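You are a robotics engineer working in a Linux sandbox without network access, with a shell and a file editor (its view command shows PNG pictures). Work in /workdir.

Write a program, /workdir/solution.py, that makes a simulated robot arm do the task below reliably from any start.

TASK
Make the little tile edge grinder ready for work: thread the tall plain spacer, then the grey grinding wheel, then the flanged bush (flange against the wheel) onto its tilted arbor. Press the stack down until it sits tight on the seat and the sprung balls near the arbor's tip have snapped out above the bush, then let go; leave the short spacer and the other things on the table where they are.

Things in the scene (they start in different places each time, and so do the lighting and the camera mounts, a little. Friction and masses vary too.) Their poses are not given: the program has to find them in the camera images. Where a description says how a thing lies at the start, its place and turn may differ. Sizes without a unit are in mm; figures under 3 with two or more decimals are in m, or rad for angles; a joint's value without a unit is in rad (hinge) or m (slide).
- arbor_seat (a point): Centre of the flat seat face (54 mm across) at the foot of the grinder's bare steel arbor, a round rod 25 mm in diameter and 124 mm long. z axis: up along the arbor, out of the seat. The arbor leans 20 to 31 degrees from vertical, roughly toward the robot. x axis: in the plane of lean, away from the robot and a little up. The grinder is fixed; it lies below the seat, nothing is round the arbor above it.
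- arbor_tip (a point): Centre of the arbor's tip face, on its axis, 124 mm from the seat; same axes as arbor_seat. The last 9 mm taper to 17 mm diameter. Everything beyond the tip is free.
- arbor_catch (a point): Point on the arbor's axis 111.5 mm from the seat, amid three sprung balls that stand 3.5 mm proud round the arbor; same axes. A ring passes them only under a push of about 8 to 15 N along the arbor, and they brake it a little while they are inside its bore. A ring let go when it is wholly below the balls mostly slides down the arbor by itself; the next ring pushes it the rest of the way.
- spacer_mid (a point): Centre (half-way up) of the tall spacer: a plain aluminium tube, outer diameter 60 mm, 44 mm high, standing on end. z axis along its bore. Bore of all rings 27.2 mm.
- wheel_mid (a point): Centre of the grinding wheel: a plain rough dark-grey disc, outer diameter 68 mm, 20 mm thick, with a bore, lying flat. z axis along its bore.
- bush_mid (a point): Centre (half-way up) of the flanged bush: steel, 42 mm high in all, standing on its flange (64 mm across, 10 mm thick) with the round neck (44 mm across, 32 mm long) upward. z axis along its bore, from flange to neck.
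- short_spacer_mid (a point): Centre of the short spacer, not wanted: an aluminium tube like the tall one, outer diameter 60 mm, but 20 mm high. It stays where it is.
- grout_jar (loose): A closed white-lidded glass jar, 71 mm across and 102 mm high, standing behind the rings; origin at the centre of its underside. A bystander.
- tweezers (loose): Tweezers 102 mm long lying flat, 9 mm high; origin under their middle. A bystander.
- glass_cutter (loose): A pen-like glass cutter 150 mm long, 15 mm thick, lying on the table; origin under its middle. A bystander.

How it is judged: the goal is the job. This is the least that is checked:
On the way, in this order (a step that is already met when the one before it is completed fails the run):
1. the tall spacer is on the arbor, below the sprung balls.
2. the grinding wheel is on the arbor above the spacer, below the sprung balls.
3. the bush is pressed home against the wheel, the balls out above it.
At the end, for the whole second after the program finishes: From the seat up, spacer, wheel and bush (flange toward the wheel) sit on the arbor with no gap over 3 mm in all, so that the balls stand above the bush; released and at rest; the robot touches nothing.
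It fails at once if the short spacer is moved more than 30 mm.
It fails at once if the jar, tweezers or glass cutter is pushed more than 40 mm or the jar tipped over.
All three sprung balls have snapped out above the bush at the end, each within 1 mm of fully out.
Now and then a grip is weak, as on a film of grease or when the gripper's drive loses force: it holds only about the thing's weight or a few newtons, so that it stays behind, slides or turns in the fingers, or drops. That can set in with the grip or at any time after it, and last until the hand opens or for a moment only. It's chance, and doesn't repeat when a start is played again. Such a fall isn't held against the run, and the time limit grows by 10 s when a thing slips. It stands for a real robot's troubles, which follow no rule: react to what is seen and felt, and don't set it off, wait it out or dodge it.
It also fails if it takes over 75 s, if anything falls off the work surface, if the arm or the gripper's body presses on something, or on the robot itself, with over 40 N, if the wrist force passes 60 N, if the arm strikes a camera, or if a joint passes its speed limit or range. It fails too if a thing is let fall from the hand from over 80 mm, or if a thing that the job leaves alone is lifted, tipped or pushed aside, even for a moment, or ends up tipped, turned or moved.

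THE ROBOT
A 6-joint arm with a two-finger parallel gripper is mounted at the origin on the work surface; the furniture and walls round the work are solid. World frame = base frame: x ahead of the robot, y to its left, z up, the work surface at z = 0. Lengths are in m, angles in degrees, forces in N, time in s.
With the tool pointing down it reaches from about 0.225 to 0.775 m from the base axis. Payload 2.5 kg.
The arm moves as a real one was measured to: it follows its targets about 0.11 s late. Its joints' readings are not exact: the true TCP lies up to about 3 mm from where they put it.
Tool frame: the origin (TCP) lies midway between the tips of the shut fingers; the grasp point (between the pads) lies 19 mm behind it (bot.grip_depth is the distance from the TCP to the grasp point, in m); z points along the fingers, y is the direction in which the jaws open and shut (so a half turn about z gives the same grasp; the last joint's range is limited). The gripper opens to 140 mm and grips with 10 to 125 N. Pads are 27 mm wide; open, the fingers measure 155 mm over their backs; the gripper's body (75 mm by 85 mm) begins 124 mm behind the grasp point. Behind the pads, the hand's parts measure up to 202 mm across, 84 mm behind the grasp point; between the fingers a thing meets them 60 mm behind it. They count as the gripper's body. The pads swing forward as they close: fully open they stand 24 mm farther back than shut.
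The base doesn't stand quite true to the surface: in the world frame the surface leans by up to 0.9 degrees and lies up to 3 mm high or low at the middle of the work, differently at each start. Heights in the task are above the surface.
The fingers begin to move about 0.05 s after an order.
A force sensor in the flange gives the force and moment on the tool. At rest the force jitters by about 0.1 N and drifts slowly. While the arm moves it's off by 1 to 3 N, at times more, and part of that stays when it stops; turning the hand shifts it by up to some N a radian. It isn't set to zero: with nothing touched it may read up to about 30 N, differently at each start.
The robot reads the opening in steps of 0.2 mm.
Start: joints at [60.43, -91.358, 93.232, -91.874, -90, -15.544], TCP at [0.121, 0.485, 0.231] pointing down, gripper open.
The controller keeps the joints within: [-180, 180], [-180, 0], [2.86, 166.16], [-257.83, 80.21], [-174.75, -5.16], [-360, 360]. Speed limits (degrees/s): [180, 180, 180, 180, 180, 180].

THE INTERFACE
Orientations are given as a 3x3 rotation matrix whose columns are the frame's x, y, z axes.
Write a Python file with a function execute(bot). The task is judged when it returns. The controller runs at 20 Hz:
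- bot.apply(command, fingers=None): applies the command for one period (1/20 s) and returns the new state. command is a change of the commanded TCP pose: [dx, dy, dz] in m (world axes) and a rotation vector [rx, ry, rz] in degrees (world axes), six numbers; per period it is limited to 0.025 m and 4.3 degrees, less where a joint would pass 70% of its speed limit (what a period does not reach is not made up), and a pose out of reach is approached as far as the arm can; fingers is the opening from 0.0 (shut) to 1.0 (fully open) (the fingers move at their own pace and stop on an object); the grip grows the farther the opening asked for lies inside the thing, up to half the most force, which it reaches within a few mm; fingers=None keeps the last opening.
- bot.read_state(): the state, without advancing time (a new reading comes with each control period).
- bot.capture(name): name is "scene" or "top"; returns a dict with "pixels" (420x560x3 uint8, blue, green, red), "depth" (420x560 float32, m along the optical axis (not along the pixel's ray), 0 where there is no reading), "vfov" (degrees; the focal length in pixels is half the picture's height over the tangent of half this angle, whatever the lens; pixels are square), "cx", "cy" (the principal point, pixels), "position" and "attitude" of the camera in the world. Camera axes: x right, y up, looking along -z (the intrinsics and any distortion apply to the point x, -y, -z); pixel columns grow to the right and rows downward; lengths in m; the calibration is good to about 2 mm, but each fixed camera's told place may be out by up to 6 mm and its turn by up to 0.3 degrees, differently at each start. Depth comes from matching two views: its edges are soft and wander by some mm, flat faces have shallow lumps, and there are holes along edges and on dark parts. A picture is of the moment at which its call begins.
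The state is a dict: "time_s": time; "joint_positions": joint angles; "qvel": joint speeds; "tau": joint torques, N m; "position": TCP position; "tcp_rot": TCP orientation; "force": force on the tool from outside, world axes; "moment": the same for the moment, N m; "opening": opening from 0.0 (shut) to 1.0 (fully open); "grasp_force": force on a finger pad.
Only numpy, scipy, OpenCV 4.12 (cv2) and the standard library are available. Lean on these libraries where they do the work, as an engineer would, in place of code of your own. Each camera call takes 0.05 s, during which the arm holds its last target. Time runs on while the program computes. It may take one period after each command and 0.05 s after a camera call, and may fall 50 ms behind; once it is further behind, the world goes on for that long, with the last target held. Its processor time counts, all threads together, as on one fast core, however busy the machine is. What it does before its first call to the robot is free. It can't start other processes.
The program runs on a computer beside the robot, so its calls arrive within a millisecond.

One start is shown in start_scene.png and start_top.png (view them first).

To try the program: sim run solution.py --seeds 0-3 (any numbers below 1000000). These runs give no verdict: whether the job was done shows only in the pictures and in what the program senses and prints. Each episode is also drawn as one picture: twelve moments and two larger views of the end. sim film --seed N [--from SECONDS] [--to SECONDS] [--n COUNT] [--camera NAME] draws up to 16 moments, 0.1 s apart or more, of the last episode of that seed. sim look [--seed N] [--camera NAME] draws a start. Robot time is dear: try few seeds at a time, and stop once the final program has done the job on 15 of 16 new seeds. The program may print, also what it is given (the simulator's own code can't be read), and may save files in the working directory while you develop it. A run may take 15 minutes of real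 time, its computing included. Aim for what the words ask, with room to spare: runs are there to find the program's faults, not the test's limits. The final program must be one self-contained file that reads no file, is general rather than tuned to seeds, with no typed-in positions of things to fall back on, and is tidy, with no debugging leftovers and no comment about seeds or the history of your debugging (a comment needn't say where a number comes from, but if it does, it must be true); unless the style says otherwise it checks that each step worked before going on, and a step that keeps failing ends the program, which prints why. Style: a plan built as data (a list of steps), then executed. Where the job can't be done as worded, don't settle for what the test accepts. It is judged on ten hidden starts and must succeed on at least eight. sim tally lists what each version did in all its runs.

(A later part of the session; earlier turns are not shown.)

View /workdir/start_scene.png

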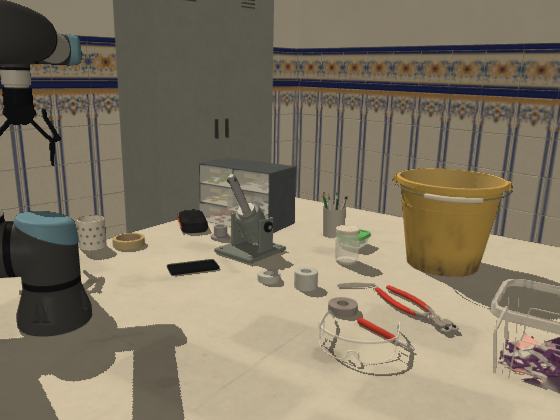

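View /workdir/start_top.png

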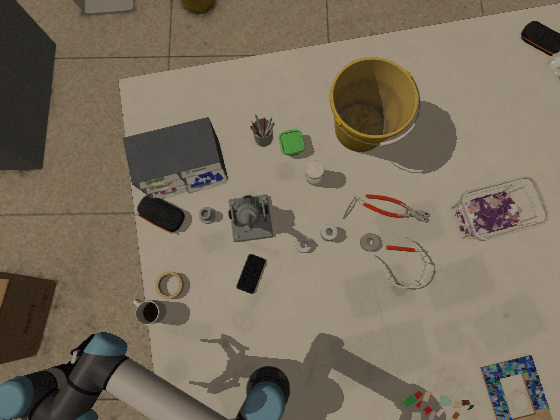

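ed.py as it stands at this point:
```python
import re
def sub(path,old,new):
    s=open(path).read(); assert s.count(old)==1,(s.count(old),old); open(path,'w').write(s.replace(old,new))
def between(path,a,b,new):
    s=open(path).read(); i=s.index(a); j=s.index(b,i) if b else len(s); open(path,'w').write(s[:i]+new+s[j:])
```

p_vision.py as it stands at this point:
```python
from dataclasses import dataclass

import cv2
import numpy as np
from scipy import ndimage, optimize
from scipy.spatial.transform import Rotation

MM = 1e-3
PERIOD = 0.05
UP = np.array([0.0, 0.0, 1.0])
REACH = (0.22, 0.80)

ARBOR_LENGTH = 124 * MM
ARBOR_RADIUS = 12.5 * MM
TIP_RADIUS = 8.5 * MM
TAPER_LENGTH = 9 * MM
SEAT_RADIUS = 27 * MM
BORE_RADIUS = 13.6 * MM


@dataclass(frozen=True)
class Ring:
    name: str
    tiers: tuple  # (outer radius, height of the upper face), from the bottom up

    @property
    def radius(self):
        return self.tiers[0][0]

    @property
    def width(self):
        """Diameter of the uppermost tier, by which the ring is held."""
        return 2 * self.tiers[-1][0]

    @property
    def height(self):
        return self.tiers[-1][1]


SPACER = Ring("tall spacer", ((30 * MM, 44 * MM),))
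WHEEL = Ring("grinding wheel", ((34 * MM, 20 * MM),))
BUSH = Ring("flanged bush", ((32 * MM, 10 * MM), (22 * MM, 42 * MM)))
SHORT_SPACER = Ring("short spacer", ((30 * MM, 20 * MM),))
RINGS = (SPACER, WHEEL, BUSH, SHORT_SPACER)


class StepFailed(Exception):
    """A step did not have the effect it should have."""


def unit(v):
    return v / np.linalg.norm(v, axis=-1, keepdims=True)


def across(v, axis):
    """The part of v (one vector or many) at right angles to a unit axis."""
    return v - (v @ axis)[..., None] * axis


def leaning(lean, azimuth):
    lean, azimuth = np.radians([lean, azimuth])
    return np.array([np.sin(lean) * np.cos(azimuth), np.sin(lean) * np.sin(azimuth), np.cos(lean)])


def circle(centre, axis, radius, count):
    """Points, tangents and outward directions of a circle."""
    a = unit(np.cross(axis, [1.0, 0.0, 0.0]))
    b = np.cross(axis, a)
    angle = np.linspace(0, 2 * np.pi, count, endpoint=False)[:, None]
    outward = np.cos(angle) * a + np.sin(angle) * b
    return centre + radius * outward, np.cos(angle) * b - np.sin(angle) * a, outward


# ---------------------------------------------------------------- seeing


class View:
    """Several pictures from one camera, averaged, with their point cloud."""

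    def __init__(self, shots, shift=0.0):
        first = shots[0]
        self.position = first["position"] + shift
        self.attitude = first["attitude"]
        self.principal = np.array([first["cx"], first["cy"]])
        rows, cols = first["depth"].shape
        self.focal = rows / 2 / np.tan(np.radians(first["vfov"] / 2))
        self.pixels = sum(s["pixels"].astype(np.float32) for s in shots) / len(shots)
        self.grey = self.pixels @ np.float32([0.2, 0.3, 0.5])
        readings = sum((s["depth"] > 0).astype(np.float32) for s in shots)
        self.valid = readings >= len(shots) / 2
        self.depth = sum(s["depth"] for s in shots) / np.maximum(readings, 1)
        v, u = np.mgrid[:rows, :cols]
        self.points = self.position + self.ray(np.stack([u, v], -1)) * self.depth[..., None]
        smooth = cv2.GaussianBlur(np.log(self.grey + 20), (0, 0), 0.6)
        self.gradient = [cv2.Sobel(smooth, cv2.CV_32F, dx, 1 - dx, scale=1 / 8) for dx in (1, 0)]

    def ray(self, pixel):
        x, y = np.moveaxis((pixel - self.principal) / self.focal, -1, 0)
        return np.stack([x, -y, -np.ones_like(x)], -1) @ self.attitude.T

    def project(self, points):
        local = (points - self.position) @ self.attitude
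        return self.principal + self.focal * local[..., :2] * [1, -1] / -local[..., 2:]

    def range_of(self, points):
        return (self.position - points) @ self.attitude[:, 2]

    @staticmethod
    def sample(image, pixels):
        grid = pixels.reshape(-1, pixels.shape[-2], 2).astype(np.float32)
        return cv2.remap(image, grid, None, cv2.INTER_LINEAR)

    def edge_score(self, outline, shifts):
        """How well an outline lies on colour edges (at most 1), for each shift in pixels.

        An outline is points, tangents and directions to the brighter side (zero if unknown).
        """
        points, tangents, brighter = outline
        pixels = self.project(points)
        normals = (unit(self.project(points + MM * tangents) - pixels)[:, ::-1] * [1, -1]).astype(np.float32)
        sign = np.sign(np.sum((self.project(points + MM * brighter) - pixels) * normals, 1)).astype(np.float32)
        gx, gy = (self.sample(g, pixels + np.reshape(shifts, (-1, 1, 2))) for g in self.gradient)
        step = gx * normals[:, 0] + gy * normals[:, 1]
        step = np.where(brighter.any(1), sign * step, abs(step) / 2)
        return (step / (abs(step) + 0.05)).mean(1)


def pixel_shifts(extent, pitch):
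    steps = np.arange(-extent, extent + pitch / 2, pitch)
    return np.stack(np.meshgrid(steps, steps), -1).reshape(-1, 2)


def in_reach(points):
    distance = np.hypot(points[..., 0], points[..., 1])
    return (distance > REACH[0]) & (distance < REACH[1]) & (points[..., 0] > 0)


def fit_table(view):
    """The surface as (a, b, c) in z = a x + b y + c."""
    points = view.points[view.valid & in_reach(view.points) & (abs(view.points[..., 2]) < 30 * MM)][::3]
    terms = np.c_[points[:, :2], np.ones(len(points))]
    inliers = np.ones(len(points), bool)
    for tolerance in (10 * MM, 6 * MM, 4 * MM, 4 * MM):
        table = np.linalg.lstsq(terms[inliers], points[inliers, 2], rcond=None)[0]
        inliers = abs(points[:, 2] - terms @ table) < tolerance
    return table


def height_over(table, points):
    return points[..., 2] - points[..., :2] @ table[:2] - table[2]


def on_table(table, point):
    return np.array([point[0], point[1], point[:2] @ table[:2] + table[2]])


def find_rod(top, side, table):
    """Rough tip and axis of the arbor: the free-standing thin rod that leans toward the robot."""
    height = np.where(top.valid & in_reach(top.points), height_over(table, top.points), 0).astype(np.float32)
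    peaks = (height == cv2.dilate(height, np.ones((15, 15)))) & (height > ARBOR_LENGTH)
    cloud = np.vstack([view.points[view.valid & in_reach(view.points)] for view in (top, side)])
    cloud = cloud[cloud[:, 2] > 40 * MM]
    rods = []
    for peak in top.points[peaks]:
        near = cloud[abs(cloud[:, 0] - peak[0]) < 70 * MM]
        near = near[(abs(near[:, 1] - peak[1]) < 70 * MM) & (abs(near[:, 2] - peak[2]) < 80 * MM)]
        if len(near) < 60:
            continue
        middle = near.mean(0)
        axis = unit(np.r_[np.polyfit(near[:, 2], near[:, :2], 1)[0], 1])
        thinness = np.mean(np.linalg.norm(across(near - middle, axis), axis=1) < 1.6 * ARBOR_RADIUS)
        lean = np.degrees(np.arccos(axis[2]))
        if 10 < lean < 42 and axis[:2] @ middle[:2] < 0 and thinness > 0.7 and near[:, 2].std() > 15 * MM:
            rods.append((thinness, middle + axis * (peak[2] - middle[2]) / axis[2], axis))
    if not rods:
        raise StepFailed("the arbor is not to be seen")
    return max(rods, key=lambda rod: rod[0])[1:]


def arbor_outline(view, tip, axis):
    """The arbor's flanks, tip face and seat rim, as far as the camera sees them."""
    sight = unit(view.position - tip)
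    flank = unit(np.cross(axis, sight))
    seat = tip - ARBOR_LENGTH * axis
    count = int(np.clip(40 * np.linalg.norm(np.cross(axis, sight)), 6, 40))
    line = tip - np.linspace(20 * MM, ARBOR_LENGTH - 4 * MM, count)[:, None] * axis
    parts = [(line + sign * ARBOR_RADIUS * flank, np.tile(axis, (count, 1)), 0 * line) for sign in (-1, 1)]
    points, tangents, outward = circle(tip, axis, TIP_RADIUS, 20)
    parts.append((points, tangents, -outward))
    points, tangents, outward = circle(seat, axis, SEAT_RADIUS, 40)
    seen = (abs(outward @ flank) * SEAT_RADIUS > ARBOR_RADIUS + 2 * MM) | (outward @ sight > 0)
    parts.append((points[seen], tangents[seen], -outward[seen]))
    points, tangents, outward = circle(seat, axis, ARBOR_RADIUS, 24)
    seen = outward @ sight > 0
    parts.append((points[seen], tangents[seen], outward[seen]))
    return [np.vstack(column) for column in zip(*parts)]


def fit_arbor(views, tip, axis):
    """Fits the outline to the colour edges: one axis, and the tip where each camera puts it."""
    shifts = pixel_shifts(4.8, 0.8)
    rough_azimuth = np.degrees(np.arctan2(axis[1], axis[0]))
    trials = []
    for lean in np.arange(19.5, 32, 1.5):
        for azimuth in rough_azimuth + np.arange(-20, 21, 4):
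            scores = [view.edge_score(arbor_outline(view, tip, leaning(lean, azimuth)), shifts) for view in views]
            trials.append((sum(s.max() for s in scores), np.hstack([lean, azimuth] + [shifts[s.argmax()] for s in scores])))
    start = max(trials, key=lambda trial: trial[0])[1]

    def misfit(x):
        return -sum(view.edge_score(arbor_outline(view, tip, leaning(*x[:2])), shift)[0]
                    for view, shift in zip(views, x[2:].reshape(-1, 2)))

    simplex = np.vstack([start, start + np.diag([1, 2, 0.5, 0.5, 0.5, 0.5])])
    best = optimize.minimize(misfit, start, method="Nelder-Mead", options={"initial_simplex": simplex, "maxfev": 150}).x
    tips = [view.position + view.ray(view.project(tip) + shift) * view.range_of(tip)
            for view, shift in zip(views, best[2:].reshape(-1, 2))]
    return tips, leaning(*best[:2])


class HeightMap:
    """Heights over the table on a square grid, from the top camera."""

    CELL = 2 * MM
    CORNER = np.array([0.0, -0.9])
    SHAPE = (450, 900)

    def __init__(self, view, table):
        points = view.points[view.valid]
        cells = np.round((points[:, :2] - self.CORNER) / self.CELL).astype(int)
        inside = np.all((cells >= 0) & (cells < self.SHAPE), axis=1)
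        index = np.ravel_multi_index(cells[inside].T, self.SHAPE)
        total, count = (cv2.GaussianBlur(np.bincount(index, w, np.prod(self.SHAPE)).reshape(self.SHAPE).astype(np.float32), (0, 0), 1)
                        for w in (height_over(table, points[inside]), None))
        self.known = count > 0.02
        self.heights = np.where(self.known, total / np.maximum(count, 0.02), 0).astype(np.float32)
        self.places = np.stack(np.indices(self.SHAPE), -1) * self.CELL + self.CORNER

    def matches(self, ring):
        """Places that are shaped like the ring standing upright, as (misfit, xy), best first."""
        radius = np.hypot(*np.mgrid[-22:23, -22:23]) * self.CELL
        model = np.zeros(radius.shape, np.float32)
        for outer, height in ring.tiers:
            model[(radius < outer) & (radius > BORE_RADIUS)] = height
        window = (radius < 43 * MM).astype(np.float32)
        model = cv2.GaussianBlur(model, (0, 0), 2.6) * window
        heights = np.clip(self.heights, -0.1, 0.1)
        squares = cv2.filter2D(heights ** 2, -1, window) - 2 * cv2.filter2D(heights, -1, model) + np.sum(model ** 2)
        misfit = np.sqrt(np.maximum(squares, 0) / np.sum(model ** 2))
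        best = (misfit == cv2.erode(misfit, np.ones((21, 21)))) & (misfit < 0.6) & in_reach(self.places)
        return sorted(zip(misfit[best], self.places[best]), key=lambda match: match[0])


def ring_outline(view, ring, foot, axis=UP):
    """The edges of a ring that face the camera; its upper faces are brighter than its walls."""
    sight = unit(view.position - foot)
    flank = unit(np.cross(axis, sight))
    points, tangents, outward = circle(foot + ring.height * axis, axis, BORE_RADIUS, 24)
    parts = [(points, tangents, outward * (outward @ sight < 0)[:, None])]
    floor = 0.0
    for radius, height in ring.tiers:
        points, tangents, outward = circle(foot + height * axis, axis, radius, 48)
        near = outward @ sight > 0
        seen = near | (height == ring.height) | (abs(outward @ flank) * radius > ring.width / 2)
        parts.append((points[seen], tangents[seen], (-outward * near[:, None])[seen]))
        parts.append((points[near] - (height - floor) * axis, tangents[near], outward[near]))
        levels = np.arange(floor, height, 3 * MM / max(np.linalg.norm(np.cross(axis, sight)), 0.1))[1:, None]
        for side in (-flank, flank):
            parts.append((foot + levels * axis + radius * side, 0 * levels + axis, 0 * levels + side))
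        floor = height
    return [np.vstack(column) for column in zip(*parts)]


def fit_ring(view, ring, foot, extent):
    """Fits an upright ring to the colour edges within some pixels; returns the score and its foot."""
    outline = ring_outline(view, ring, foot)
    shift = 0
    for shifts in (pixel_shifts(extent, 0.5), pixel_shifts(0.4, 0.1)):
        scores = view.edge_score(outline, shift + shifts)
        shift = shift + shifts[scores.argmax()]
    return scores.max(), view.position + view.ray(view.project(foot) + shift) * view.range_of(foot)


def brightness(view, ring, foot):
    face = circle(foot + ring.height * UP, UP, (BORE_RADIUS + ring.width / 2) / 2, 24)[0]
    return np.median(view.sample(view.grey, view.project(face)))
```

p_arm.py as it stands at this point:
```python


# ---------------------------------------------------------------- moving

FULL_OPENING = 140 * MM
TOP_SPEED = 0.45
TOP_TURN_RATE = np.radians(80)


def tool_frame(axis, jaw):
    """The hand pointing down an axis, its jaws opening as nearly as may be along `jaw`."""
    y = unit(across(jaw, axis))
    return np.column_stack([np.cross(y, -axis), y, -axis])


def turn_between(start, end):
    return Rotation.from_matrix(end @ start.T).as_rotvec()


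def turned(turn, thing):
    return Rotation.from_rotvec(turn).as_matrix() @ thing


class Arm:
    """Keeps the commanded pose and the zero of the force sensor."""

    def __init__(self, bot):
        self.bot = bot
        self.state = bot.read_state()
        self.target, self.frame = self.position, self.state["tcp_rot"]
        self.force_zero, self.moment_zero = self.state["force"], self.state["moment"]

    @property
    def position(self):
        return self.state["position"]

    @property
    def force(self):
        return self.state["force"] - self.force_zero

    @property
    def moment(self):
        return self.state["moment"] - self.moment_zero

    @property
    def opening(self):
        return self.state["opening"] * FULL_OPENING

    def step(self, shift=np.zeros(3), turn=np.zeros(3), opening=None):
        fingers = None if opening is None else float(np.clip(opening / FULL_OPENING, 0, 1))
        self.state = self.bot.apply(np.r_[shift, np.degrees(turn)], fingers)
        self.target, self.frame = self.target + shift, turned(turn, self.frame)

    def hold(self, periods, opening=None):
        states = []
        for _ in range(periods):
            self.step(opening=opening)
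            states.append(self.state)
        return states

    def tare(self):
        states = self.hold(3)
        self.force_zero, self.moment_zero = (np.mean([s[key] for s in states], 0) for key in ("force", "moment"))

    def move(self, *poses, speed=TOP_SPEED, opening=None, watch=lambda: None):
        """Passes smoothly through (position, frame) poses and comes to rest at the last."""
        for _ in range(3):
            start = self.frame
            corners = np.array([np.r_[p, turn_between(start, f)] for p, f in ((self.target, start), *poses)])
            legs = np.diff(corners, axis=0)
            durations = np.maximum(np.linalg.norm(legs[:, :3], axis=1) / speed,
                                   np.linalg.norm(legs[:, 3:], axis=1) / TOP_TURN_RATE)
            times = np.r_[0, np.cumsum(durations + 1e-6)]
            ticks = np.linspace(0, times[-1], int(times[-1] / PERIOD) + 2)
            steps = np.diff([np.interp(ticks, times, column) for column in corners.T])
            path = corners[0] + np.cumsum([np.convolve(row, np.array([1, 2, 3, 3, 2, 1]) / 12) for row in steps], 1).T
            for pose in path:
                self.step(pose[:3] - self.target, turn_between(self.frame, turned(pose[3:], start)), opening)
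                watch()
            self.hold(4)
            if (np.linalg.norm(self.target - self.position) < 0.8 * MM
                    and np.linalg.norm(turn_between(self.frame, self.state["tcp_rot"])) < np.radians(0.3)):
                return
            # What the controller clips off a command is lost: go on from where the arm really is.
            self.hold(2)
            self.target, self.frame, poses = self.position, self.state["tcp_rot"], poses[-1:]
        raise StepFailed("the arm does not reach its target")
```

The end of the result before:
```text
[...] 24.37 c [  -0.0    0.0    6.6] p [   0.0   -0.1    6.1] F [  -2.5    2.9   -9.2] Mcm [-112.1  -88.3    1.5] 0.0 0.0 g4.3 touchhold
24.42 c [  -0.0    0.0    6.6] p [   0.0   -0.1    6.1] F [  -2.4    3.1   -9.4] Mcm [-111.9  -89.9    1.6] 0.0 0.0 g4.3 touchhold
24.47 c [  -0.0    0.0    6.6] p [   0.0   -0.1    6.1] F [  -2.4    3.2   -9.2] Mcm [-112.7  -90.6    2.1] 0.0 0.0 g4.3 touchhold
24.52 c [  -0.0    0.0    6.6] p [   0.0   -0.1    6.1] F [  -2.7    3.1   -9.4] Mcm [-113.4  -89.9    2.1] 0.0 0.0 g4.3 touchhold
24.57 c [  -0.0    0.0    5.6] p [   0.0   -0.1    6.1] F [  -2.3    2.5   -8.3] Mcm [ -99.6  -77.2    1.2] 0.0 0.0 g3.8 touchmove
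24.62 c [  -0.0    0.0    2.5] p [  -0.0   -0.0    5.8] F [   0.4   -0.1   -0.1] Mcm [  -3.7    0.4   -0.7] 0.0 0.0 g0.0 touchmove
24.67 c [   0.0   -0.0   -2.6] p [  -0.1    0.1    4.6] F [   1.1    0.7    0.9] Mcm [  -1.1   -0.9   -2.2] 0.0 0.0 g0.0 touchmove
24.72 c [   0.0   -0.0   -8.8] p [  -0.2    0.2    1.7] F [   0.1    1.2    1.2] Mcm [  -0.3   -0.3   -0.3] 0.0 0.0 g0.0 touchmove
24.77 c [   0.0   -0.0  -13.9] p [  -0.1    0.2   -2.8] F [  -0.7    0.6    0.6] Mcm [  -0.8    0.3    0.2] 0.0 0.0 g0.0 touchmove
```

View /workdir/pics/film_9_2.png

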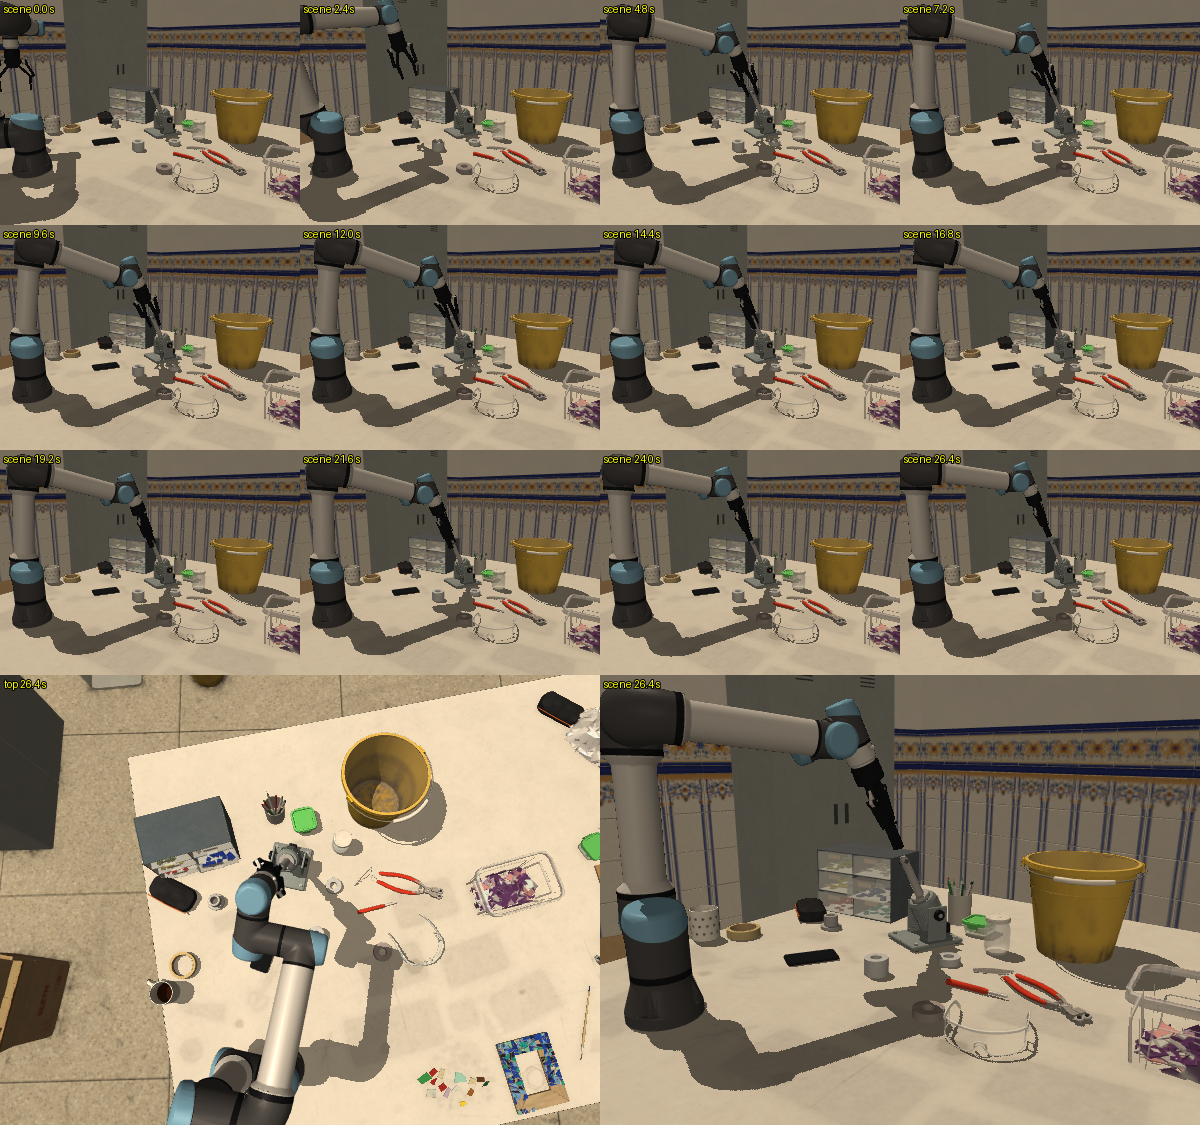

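```bash
cd /workdir; python3 - <<'E'
from ed import *
p='p_vision.py'
sub(p,'from dataclasses import dataclass\n','from dataclasses import dataclass\nfrom itertools import combinations, product\n')
sub(p,'from scipy import ndimage, optimize','from scipy import optimize')
sub(p,'''from the bottom up
''','''from the bottom up
    grip_height: float = 0.0  # of the fingertips over its foot
    home: float = 0.0  # level of its foot over the seat in the finished stack
''')
between(p,'SPACER = Ring','SHORT_SPACER =','''SPACER = Ring("tall spacer", ((30 * MM, 44 * MM),), 14 * MM)
WHEEL = Ring("grinding wheel", ((34 * MM, 20 * MM),), 5 * MM, SPACER.height)
BUSH = Ring("flanged bush", ((32 * MM, 10 * MM), (22 * MM, 42 * MM)), 15 * MM, WHEEL.home + WHEEL.height)
''')
sub(p,'''    def ray(self''','''    def displace(self, shift):
        self.position, self.points = self.position + shift, self.points + shift

    def ray(self''')
sub(p,'''    @staticmethod
    def sample''','''    def shifted(self, point, pixels):
        """The point at the same range that is seen some pixels away."""
        return self.position + self.ray(self.project(point) + pixels) * self.range_of(point)

    @staticmethod
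    def sample''')
between(p,'    tips = [view.position','class HeightMap','''    return [view.shifted(tip, shift) for view, shift in zip(views, best[2:].reshape(-1, 2))], leaning(*best[:2])


''')
between(p,'        total, count = (cv2','        self.places','''
        def spread(values):
            grid = np.bincount(index, values[inside], np.prod(self.SHAPE)).reshape(self.SHAPE)
            return cv2.GaussianBlur(grid.astype(np.float32), (0, 0), 1)

        count = np.maximum(spread(np.ones(len(points))), 0.02)
        self.known = count > 0.03
        self.heights = spread(height_over(table, points)) / count
        self.edges = spread(np.hypot(*view.gradient)[view.valid]) / count
''')
between(p,'def fit_ring',None,'''def fit_outline(view, outline, point, extent):
    """Slides an outline over the picture by some pixels; returns the best score and where it puts the point."""
    shift = 0
    for shifts in (pixel_shifts(extent, 0.5), pixel_shifts(0.4, 0.1)):
        scores = view.edge_score(outline, shift + shifts)
        shift = shift + shifts[scores.argmax()]
    return scores.max(), view.shifted(point, shift)


def fit_ring(view, ring, foot, extent):
    return fit_outline(view, ring_outline(view, ring, foot), foot, extent)


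def identify_rings(top, side, table, relief):
    """Tells the four rings apart by relief, outline and shade; returns each one's foot."""
    options = []
    for ring in RINGS:
        options.append([])
        for misfit, place in relief.matches(ring)[:4]:
            score, foot = fit_ring(top, ring, on_table(table, place), 3)
            score += fit_ring(side, ring, foot, 3)[0]
            face = circle(foot + ring.height * UP, UP, 21 * MM, 24)[0]
            shade = np.log(np.median(top.sample(top.grey, top.project(face))) + 1)
            options[-1].append((score - 2 * misfit, foot, shade))
    choices = [dict(zip(RINGS, choice)) for choice in product(*options)
               if all(np.linalg.norm(a[1] - b[1]) > 45 * MM for a, b in combinations(choice, 2))]
    if not choices:
        raise StepFailed("not all four rings are to be seen")
    best = max(choices, key=lambda choice: sum(option[0] for option in choice.values())
               + np.clip(choice[SHORT_SPACER][2] - choice[WHEEL][2], -0.15, 0.15))
    return {ring: option[1] for ring, option in best.items()}


def triangulate(views, points):
    """The point nearest to the sight lines from each camera through its own estimate."""
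    sights = [unit(point - view.position) for view, point in zip(views, points)]
    weights = [np.eye(3) - np.outer(sight, sight) for sight in sights]
    return np.linalg.solve(sum(weights), sum(w @ point for w, point in zip(weights, points)))


def refine_foot(top, side, table, ring, foot):
    """An upright ring's foot from both cameras, or from the top one if the other sees it badly."""
    from_top = fit_ring(top, ring, on_table(table, foot), 1.5)[1]
    score, from_side = fit_ring(side, ring, on_table(table, from_top), 3)
    print(ring.name, score, from_top, (triangulate((top, side), (from_top, from_side)) - on_table(table, from_top)) * 1e3)  # DBG
    return triangulate((top, side), (from_top, from_side)) if score > 0.35 else on_table(table, from_top)
''')
p='p_arm.py'
sub(p,'''class Arm:''','''def pad_setback(opening):
    """How far the fingertips stand behind the TCP: they swing on an arc as they open."""
    link, overhang = 100 * MM, 5 * MM
    return np.sqrt(link ** 2 - overhang ** 2) - np.sqrt(link ** 2 - (opening / 2 - overhang) ** 2)


class Arm:''')
sub(p,'''        self.force_zero, self.moment_zero = self.state["force"], self.state["moment"]''','''        self.force_zero = self.state["force"]''')
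between(p,'''    @property
    def moment''','    def step','''    @property
    def grip(self):
        return self.state["grasp_force"]

    @property
    def gap(self):
        """Distance between the pads, allowing for the fingers' flex under load."""
        return self.state["opening"] * FULL_OPENING + FINGER_FLEX * self.grip

''')
between(p,'        states = self.hold(3)','    def move','''        self.force_zero = np.mean([state["force"] for state in self.hold(2)], 0)

    def set_fingers(self, opening):
        """Opens or closes the fingers and waits until they have stopped."""
        self.hold(2, opening)
        for _ in range(20):
            before = self.state["opening"]
            self.step()
            if abs(self.state["opening"] - before) * FULL_OPENING < 0.5 * MM:
                return

    def halt(self):
        self.hold(6)
        self.target, self.frame = self.position, self.state["tcp_rot"]

    def push(self, axis, distance, pace, limit, give=SIDE_GIVE):
        """Goes down an axis, yielding sideways, until it has gone the distance or the force stays at the limit.

        Returns whether it was stopped short, and the largest force on the way.
        """
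        end = self.position @ axis - distance
        peak, stalled = 0.0, 0
        for _ in range(int(2 * max(distance, 0) / pace) + 30):
            resistance = self.force @ axis
            peak = max(peak, resistance)
            stalled = stalled + 1 if resistance > 0.7 * limit else max(stalled - 1, 0)
            remaining = self.target @ axis - end
            if stalled >= 4 or (remaining < 0.05 * MM and not stalled):
                return stalled > 0, peak
            sideways = across(self.force, axis)
            sideways *= max(0.0, 1 - FORCE_NOISE / (np.linalg.norm(sideways) + 1e-9))
            advance = np.clip((limit - resistance) * AXIAL_GIVE, -1 * MM, pace) if resistance > limit / 2 else pace
            self.step(give * sideways - min(advance, max(remaining, 0.2 * MM)) * axis)
        return True, peak

''')
sub(p,'''            self.hold(2)
            self.target, self.frame, poses = self.position, self.state["tcp_rot"], poses[-1:]''','''            self.halt()
            poses = poses[-1:]''')
sub(p,'''TOP_SPEED = 0.45
''','''FINGER_FLEX = 0.056 * MM  # per newton of grip
SIDE_GIVE = 0.04 * MM  # per newton and period
AXIAL_GIVE = 0.02 * MM
FORCE_NOISE = 1.5
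CREEP = 0.55 * MM  # per period: slow enough to meet something solid
TOP_SPEED = 0.45
''')
E
cat > p_job.py <<'E'


# ---------------------------------------------------------------- the job

CAMERAS = ("top", "scene")
BALL_LEVEL = 111.5 * MM
LOWEST_TCP_LEVEL = ARBOR_LENGTH - 70 * MM  # keeps the arbor's tip clear of the palm
PRESS_OPENING = 35 * MM  # straddles the balls and bears on any ring's upper face
PRESS_FORCE = 28.0
FIRM_GRIP = 25.0
GRINDER_BERTH = 0.15


class Job:
    """What is known of the scene, and the actions that the plan is made of."""

    def __init__(self, bot):
        self.bot = bot
        self.arm = Arm(bot)
        self.rest_pose = self.arm.target, self.arm.frame
        self.camera_shift = dict.fromkeys(CAMERAS, 0.0)
        self.views = self.seen_tips = self.table = self.relief = None
        self.tip = self.axis = self.arbor_frame = None
        self.feet = {}
        self.foot_in_hand = None

    def look(self, camera, frames):
        return View([self.bot.capture(camera) for _ in range(frames)], self.camera_shift[camera])

    def at_level(self, level):
        """The point of the arbor's axis at a distance from the seat."""
        return self.tip + (level - ARBOR_LENGTH) * self.axis

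    def level(self, point):
        return (point - self.tip) @ self.axis + ARBOR_LENGTH

    # -- finding things

    def see_arbor(self):
        self.views = [self.look(camera, 5) for camera in CAMERAS]
        tables = [fit_table(view) for view in self.views]
        self.seen_tips, self.axis = fit_arbor(self.views, *find_rod(*self.views, tables[0]))
        self.tip = triangulate(self.views, self.seen_tips)
        # With the jaws along the side camera's sight line, every way a ring can slip shows in its picture.
        sight = self.tip - self.views[1].position
        self.arbor_frame = tool_frame(self.axis, sight * np.sign(sight @ self.arm.frame[:, 1]))

    def pinch_arbor(self, frame):
        """Closes on the arbor, letting it pull the hand onto its axis; returns the correction."""
        arm, jaw = self.arm, frame[:, 1]
        opening, squeezed = 56 * MM, 2 * ARBOR_RADIUS - 2.5 * MM
        arm.move((self.tip - 35 * MM * self.axis, frame), speed=0.2, opening=70 * MM)
        arm.step(opening=opening)
        arm.tare()
        for _ in range(80):
            pull = arm.force @ jaw
            if opening == squeezed and abs(pull) < 4 and abs(arm.gap - 2 * ARBOR_RADIUS) < MM and arm.grip > 15:
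                correction = (arm.position - self.tip) @ jaw
                self.tip = self.tip + correction * jaw
                print('pinch', correction * 1e3, arm.gap)  # DBG
                arm.hold(2, 70 * MM)
                return correction
            opening = max(squeezed, opening - 2 * MM * max(0.0, 1 - abs(pull) / 16))
            arm.step(SIDE_GIVE * pull * jaw, opening=opening)
        raise StepFailed("the fingers do not find the arbor")

    def feel_arbor(self):
        """Measures the arbor's tip by touch, free of the errors of cameras and joints."""
        arm = self.arm
        crosswise = min((turned(sign * np.pi / 2 * self.axis, self.arbor_frame) for sign in (-1, 1)),
                        key=lambda frame: np.linalg.norm(turn_between(arm.frame, frame)))
        above = self.tip + 50 * MM * self.axis
        arm.move((np.r_[arm.target[:2], above[2]], arm.frame), (above, crosswise), opening=70 * MM)
        self.pinch_arbor(crosswise)
        if abs(self.pinch_arbor(self.arbor_frame)) > 11 * MM:  # the first pinch was at the pads' edge
            self.pinch_arbor(crosswise)
        arm.move((self.tip + 16 * MM * self.axis, self.arbor_frame), opening=40 * MM)
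        arm.set_fingers(0)
        arm.tare()
        touched, _ = arm.push(self.axis, 34 * MM, CREEP, 8.0, give=0)
        if not touched:
            raise StepFailed("the fingers do not find the arbor's tip")
        print('touch', self.level(arm.position) - ARBOR_LENGTH)  # DBG
        self.tip = self.at_level(self.level(arm.position))
        arm.move((self.tip + 40 * MM * self.axis, self.arbor_frame))

    def see_rings(self):
        """Corrects both cameras by the felt tip, then finds the rings in the first pictures."""
        for camera, view, seen in zip(CAMERAS, self.views, self.seen_tips):
            shift = across(self.tip - seen, unit(seen - view.position))
            view.displace(shift - self.camera_shift[camera])
            self.camera_shift[camera] = shift
        print('shifts', {k: (v * 1e3).round(1) for k, v in self.camera_shift.items()}, self.tip, self.axis)  # DBG
        top, side = self.views
        self.table = fit_table(side)
        self.relief = HeightMap(top, fit_table(top))
        rough = identify_rings(top, side, self.table, self.relief)
        self.feet = {ring: refine_foot(top, side, self.table, ring, foot) for ring, foot in rough.items()}

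    # -- fetching a ring

    def clear_frame(self, ring, foot, opening):
        """The downward hand pose that keeps farthest from the things round a ring."""
        offsets = self.relief.places - foot[:2]
        distance = np.linalg.norm(offsets, axis=-1)
        near = (distance > ring.radius + 9 * MM) & (distance < 0.15)
        offsets, heights = offsets[near], self.relief.heights[near]
        # Thin things hardly show in depth, so colour edges count as obstacles too.
        solidity = np.clip((heights - 5 * MM) / (5 * MM), 0, 6) + np.clip(self.relief.edges[near] / 0.04 - 0.5, 0, 1)
        half_span = np.interp(heights, (30 * MM, 90 * MM), (opening / 2 + 10 * MM, 95 * MM))
        half_width = np.interp(heights, (30 * MM, 130 * MM), (14 * MM, 40 * MM))

        def cost(turn):
            x, y = turned(turn * UP, upright)[:2, :2].T
            clearance = np.hypot(np.maximum(abs(offsets @ y) - half_span, 0), np.maximum(abs(offsets @ x) - half_width, 0))
            return solidity @ np.exp(-clearance / (6 * MM)) + 2 * abs(turn)

        upright = tool_frame(UP, self.arbor_frame[:, 1])
        return turned(min(np.radians(np.arange(-90, 90, 7.5)), key=cost) * UP, upright)

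    def route_up(self, place, frame):
        """Hand poses from over a place on the table to over the arbor, giving the grinder a wide berth."""
        end = self.tip + 55 * MM * self.axis
        low = on_table(self.table, place) + 0.15 * UP
        share = max(0.0, 1 - GRINDER_BERTH / np.linalg.norm((place - self.tip)[:2]))
        high = np.r_[(place + share * (self.tip - place))[:2], end[2] + 10 * MM]
        return [(low, frame), (high, turned(share * turn_between(frame, self.arbor_frame), frame)), (end, self.arbor_frame)]

    def check_grip(self, ring):
        if self.arm.grip < FIRM_GRIP or abs(self.arm.gap - ring.width) > 3 * MM:
            raise StepFailed(f"no firm grip ({self.arm.grip:.0f} N at {self.arm.gap / MM:.0f} mm)")

    def check_way_clear(self):
        if np.linalg.norm(self.arm.force) > 12:
            self.arm.step(self.arm.position - self.arm.target + 2 * MM * unit(self.arm.force))
            raise StepFailed("the hand met something on its way")

    def grasp(self, ring):
        arm, foot = self.arm, self.feet[ring]
        opening = ring.width + 22 * MM
        normal = unit(np.r_[-self.table[:2], 1])
        frame = tool_frame(normal, self.clear_frame(ring, foot, opening)[:, 1])
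        lift = ring.grip_height - pad_setback(ring.width)
        arm.move(*self.route_up(foot, frame)[::-1], (foot + (ring.height + 5 * MM) * normal, frame), opening=opening)
        arm.tare()
        arm.move((foot + lift * normal, frame), speed=0.07, watch=self.check_way_clear)
        arm.set_fingers(ring.width - 8 * MM)
        self.foot_in_hand = np.array([0, 0, lift])
        print('grasp', arm.grip, arm.gap, arm.force)  # DBG
        self.check_grip(ring)

    def carry(self, ring):
        """Brings the ring over the arbor's tip and measures how it sits in the fingers."""
        arm = self.arm
        hover = self.tip + 14 * MM * self.axis - self.arbor_frame @ self.foot_in_hand
        arm.move(*self.route_up(arm.target, arm.frame), (hover, self.arbor_frame), watch=lambda: self.check_grip(ring))
        view = self.look("scene", 1)
        side, jaw, _ = self.arbor_frame.T
        middle = arm.position + self.arbor_frame @ self.foot_in_hand + ring.height / 2 * self.axis
        fits = []
        for tilt in np.arange(-32, 33, 4):
            axis = turned(np.radians(tilt) * jaw, self.axis)
            foot = middle - ring.height / 2 * axis
            outline = ring_outline(view, ring, foot, axis)
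            beside_fingers = abs((outline[0] - middle) @ side) > 15 * MM
            fits.append((*fit_outline(view, [part[beside_fingers] for part in outline], foot, 4), tilt))
        score, foot, tilt = max(fits, key=lambda fit: fit[0])
        sight = foot - view.position
        foot = foot - sight * ((foot - arm.position) @ jaw) / (sight @ jaw)
        print('inspect', round(score, 2), tilt, (((foot - arm.position) @ self.arbor_frame - self.foot_in_hand) * 1e3).round(1), np.round([f[0] for f in fits], 2))  # DBG

    # -- putting it on

    def thread(self, ring):
        """Feels the bore onto the tip, pushes the ring over the balls and takes it down the arbor."""
        arm = self.arm
        reach = self.arbor_frame @ self.foot_in_hand

        def push_to(level, pace, limit=PRESS_FORCE):
            return arm.push(self.axis, self.level(arm.position + reach) - level, pace, limit)

        for miss in ((0, 0), (5, 0), (-5, 0), (0, 5), (0, -5)):
            self.check_grip(ring)
            aside = self.arbor_frame[:, :2] @ miss * MM
            arm.move((self.tip + 3 * MM * self.axis + aside - reach, self.arbor_frame), speed=0.1)
            arm.tare()
            stopped, peak = push_to(BALL_LEVEL - 6 * MM, CREEP)
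            print('entry', stopped, peak, self.level(arm.position + reach), (arm.position - self.tip) @ self.arbor_frame * 1e3)  # DBG
            if not stopped:
                break
            arm.move((arm.target + (ARBOR_LENGTH + 3 * MM - self.level(arm.target + reach)) * self.axis, arm.frame), speed=0.1)
        else:
            raise StepFailed("the bore does not go over the arbor's tip")
        stopped, peak = push_to(max(LOWEST_TCP_LEVEL + reach @ self.axis, ring.home + 8 * MM), 3 * CREEP if peak > 6 else CREEP)
        print('slide', stopped, peak, self.level(arm.position + reach), (arm.position - self.tip) @ self.arbor_frame * 1e3)  # DBG
        if ring is BUSH:
            stopped, peak = push_to(ring.home - 10 * MM, CREEP)
            print('home', stopped, peak, self.level(arm.position + reach))  # DBG
        self.leave_arbor(ring)

    def leave_arbor(self, ring):
        arm = self.arm
        arm.set_fingers(2 * ring.radius + 20 * MM)
        self.foot_in_hand = None
        arm.move((self.tip + 50 * MM * self.axis, self.arbor_frame), speed=0.3)

    def seen_level(self, ring):
        """The level of a ring's foot on the arbor, or None if it is not there."""
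        view = self.look("scene", 1)
        levels = np.arange(ring.home - 2 * MM, ARBOR_LENGTH - 4 * MM, MM)
        shifts = view.project(self.at_level(levels[:, None])) - view.project(self.at_level(ring.home))
        outline = ring_outline(view, ring, self.at_level(ring.home), self.axis)
        scores = view.edge_score(outline, shifts[:, None] + pixel_shifts(0.5, 0.5)).reshape(len(levels), -1).max(1)
        print('seen', ring.name, scores.max().round(2), levels[scores.argmax()].round(4))  # DBG
        return levels[scores.argmax()] if scores.max() > 0.3 else None

    def confirm(self, ring):
        for r in RINGS[:3]: self.seen_level(r)  # DBG

    def press(self, ring):
        arm = self.arm
        arm.move((self.at_level(ring.home + ring.height + 10 * MM), self.arbor_frame), speed=0.2, opening=PRESS_OPENING)
        arm.tare()
        print('press', arm.push(self.axis, 16 * MM, CREEP, 24), self.level(arm.position) + pad_setback(PRESS_OPENING))
        arm.move((self.tip + 50 * MM * self.axis, self.arbor_frame), speed=0.3)


def execute(bot):
    job = Job(bot)
    job.see_arbor(); job.feel_arbor(); job.see_rings()
    for ring in RINGS[:3]:
        for a in (job.grasp, job.carry, job.thread, job.confirm):
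            print('--', a.__name__, round(bot.read_state()['time_s'], 1)); a(ring)
    job.press(BUSH)
E
cat p_vision.py p_arm.py p_job.py p_log.py > exp.py; sim run exp.py --seeds 5-6
```

```text
seed 5: ran (47.52 s, 0.57 s of it while the program computed)
  peaks (forces smoothed over 0.04 s; joint_speed as a share of its limit): {'wrist_N': 29.03, 'joint_speed': 0.54}
  printed:
    pinch 2.4494632776942673 0.025111796903892418
    pinch 2.8470640207885376 0.025262152770819724
    touch 0.0018621364853251832
    shifts {'top': array([3.4, 0.9, 0.8]), 'scene': array([ 1.3, -0.4,  3.3])} [0.58672606 0.0123371  0.26044463] [-0.36445249  0.0122027   0.93114203]
    tall spacer 0.65708405 [0.57607694 0.22388769 0.00285066] [-1.79421128  1.23096434  0.0236889 ]
    grinding wheel 0.67844933 [ 0.67444401 -0.21275077 -0.00227454] [-1.17927433  0.95901435  1.20611222]
    flanged bush 0.66965777 [ 0.47930841 -0.26892075 -0.00323683] [-0.03970905  0.0605467   0.98288663]
    short spacer 0.5991468 [ 0.47840566 -0.15447773 -0.0018486 ] [-0.42026746  0.32212579  0.6405549 ]
    -- grasp 11.4
    grasp 63.388000081758946 0.061649728004578505 [-0.81128348  0.44886689  5.10536068]
    -- carry 14.6
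    inspect 0.44 32 [ 19.3  -0.  -18.4] [0.37 0.37 0.36 0.35 0.35 0.36 0.35 0.33 0.34 0.33 0.32 0.31 0.31 0.35
     0.37 0.38 0.44]
    -- thread 16.6
    entry False 15.412616471092143 0.10719485473984046 [-0.66259434  0.22725474  5.85548338]
    slide False 7.769399225730385 0.04602816990459342 [-1.01692107  0.12485039 67.02216822]
    -- confirm 22.4
    seen tall spacer 0.29 -0.001
    seen grinding wheel 0.27 0.058
    seen flanged bush 0.14 0.067
    -- grasp 22.6
    grasp 64.54443777445704 0.06719248851536959 [0.10174977 0.34317559 5.48669224]
    -- carry 25.3
    inspect 0.55 4 [ 1.9 -0.   1.7] [0.33 0.35 0.34 0.36 0.37 0.39 0.44 0.51 0.54 0.55 0.51 0.48 0.42 0.39
     0.36 0.38 0.38]
    -- thread 27.1
    entry False 16.5996864873709 0.10688756825141246 [-0.64055302 -0.12958428 16.28468899]
    slide False 6.805157988080764 0.05610591226165974 [-0.45670043 -0.11584659 67.06634498]
    -- confirm 32.6
    seen tall spacer 0.33 0.02
    seen grinding wheel 0.44 0.043
    seen flanged bush 0.16 0.074
    -- grasp 32.8
    grasp 63.28084236709401 0.04404772717255726 [0.60971365 0.26014494 5.60095169]
    -- carry 35.6
    inspect 0.48 0 [ 0.1 -0.   1.2] [0.28 0.27 0.3  0.31 0.3  0.32 0.4  0.45 0.48 0.47 0.43 0.35 0.31 0.3
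     0.29 0.3  0.29]
    -- thread 37.3
    entry False 15.514560855229293 0.1065895891032724 [0.16219637 0.427097   3.74092644]
    slide False 6.0339544589298555 0.07450897398942921 [ 0.13440362  0.53761934 35.82154155]
    home True 30.59439984009789 0.06425373942593969
    -- confirm 43.2
    seen tall spacer 0.25 0.013
    seen grinding wheel 0.33 0.053
    seen flanged bush 0.48 0.066
    press (True, np.float64(25.315489510199427)) 0.10608129342594613
    log 21473 t 46.22
seed 6: stopped at 25.70 s: the program stopped with an error, or used up its computing time (25.7 s, 0.55 s of it while the program computed)
  peaks (forces smoothed over 0.04 s; joint_speed as a share of its limit): {'wrist_N': 25.76, 'joint_speed': 0.57}
  printed:
    Traceback (most recent call last):
      File "/workdir/exp.py", line 714, in execute
        try: _execute(b)
             ~~~~~~~~^^^
      File "/workdir/exp.py", line 696, in execute
        print('--', a.__name__, round(bot.read_state()['time_s'], 1)); a(ring)
                                                                       ~^^^^^^
      File "/workdir/exp.py", line 619, in carry
        arm.move(*self.route_up(arm.target, arm.frame), (hover, self.arbor_frame), watch=lambda: self.check_grip(ring))
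        ~~~~~~~~^^^^^^^^^^^^^^^^^^^^^^^^^^^^^^^^^^^^^^^^^^^^^^^^^^^^^^^^^^^^^^^^^^^^^^^^^^^^^^^^^^^^^^^^^^^^^^^^^^^^^^^
      File "/workdir/exp.py", line 455, in move
        watch()
        ~~~~~^^
      File "/workdir/exp.py", line 619, in <lambda>
        arm.move(*self.route_up(arm.target, arm.frame), (hover, self.arbor_frame), watch=lambda: self.check_grip(ring))
                                                                                                 ~~~~~~~~~~~~~~~^^^^^^
      File "/workdir/exp.py", line 594, in check_grip
        raise StepFailed(f"no firm grip ({self.arm.grip:.0f} N at {self.arm.gap / MM:.0f} mm)")
    program.StepFailed: no firm grip (21 N at 66 mm)
    pinch -0.8281544307742029 0.02496353541486431
    pinch 0.9615586533746691 0.025017719144024887
    touch -0.0040568049737671336
    shifts {'top': array([-0.6,  2. ,  0.1]), 'scene': array([ 1.5, -2.1, -2.9])} [0.64959371 0.03269435 0.2497529 ] [-0.49099423  0.02457281  0.87081619]
    tall spacer 0.6393692 [ 0.56520095 -0.03247109  0.0039637 ] [ 0.22424614 -0.16970572 -0.06122254]
    grinding wheel 0.5518477 [ 0.42162328 -0.42328132  0.0037226 ] [-0.40357942  0.71648995  1.80953724]
    flanged bush 0.6002756 [0.37815973 0.21482131 0.00615461] [ 0.70074883 -0.55810549  0.53491298]
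    short spacer 0.5547497 [ 0.64719073 -0.17753349  0.00288196] [-0.18405743  0.08820429  0.62193396]
    -- grasp 11.7
    grasp 65.08467654814012 0.059918741886695846 [-0.48416496  0.90753812  5.95974475]
    -- carry 14.7
    inspect 0.41 32 [ 21.2  -0.  -12.9] [0.39 0.34 0.3  0.28 0.25 0.22 0.22 0.26 0.33 0.34 0.27 0.33 0.35 0.37
     0.38 0.38 0.41]
    -- thread 16.4
    entry False 16.199733736704257 0.10670669426841733 [ 0.04469764 -0.01071481  6.34364385]
    slide False 5.842939800524965 0.04612094132312719 [ 0.2995158  -0.18923292 66.9293968 ]
    -- confirm 22.2
    seen tall spacer 0.19 0.07
    seen grinding wheel 0.18 0.092
    seen flanged bush 0.11 0.119
    -- grasp 22.4
    grasp 63.407775834202766 0.06663083544671536 [-1.40810903  1.86133089  9.4790748 ]
    -- carry 25.5
    log 44698 t 25.7
seed 5 drawn, picture: /workdir/pics/film_11_5.png
seed 6 drawn, picture: /workdir/pics/film_11_6.png
2 run
```

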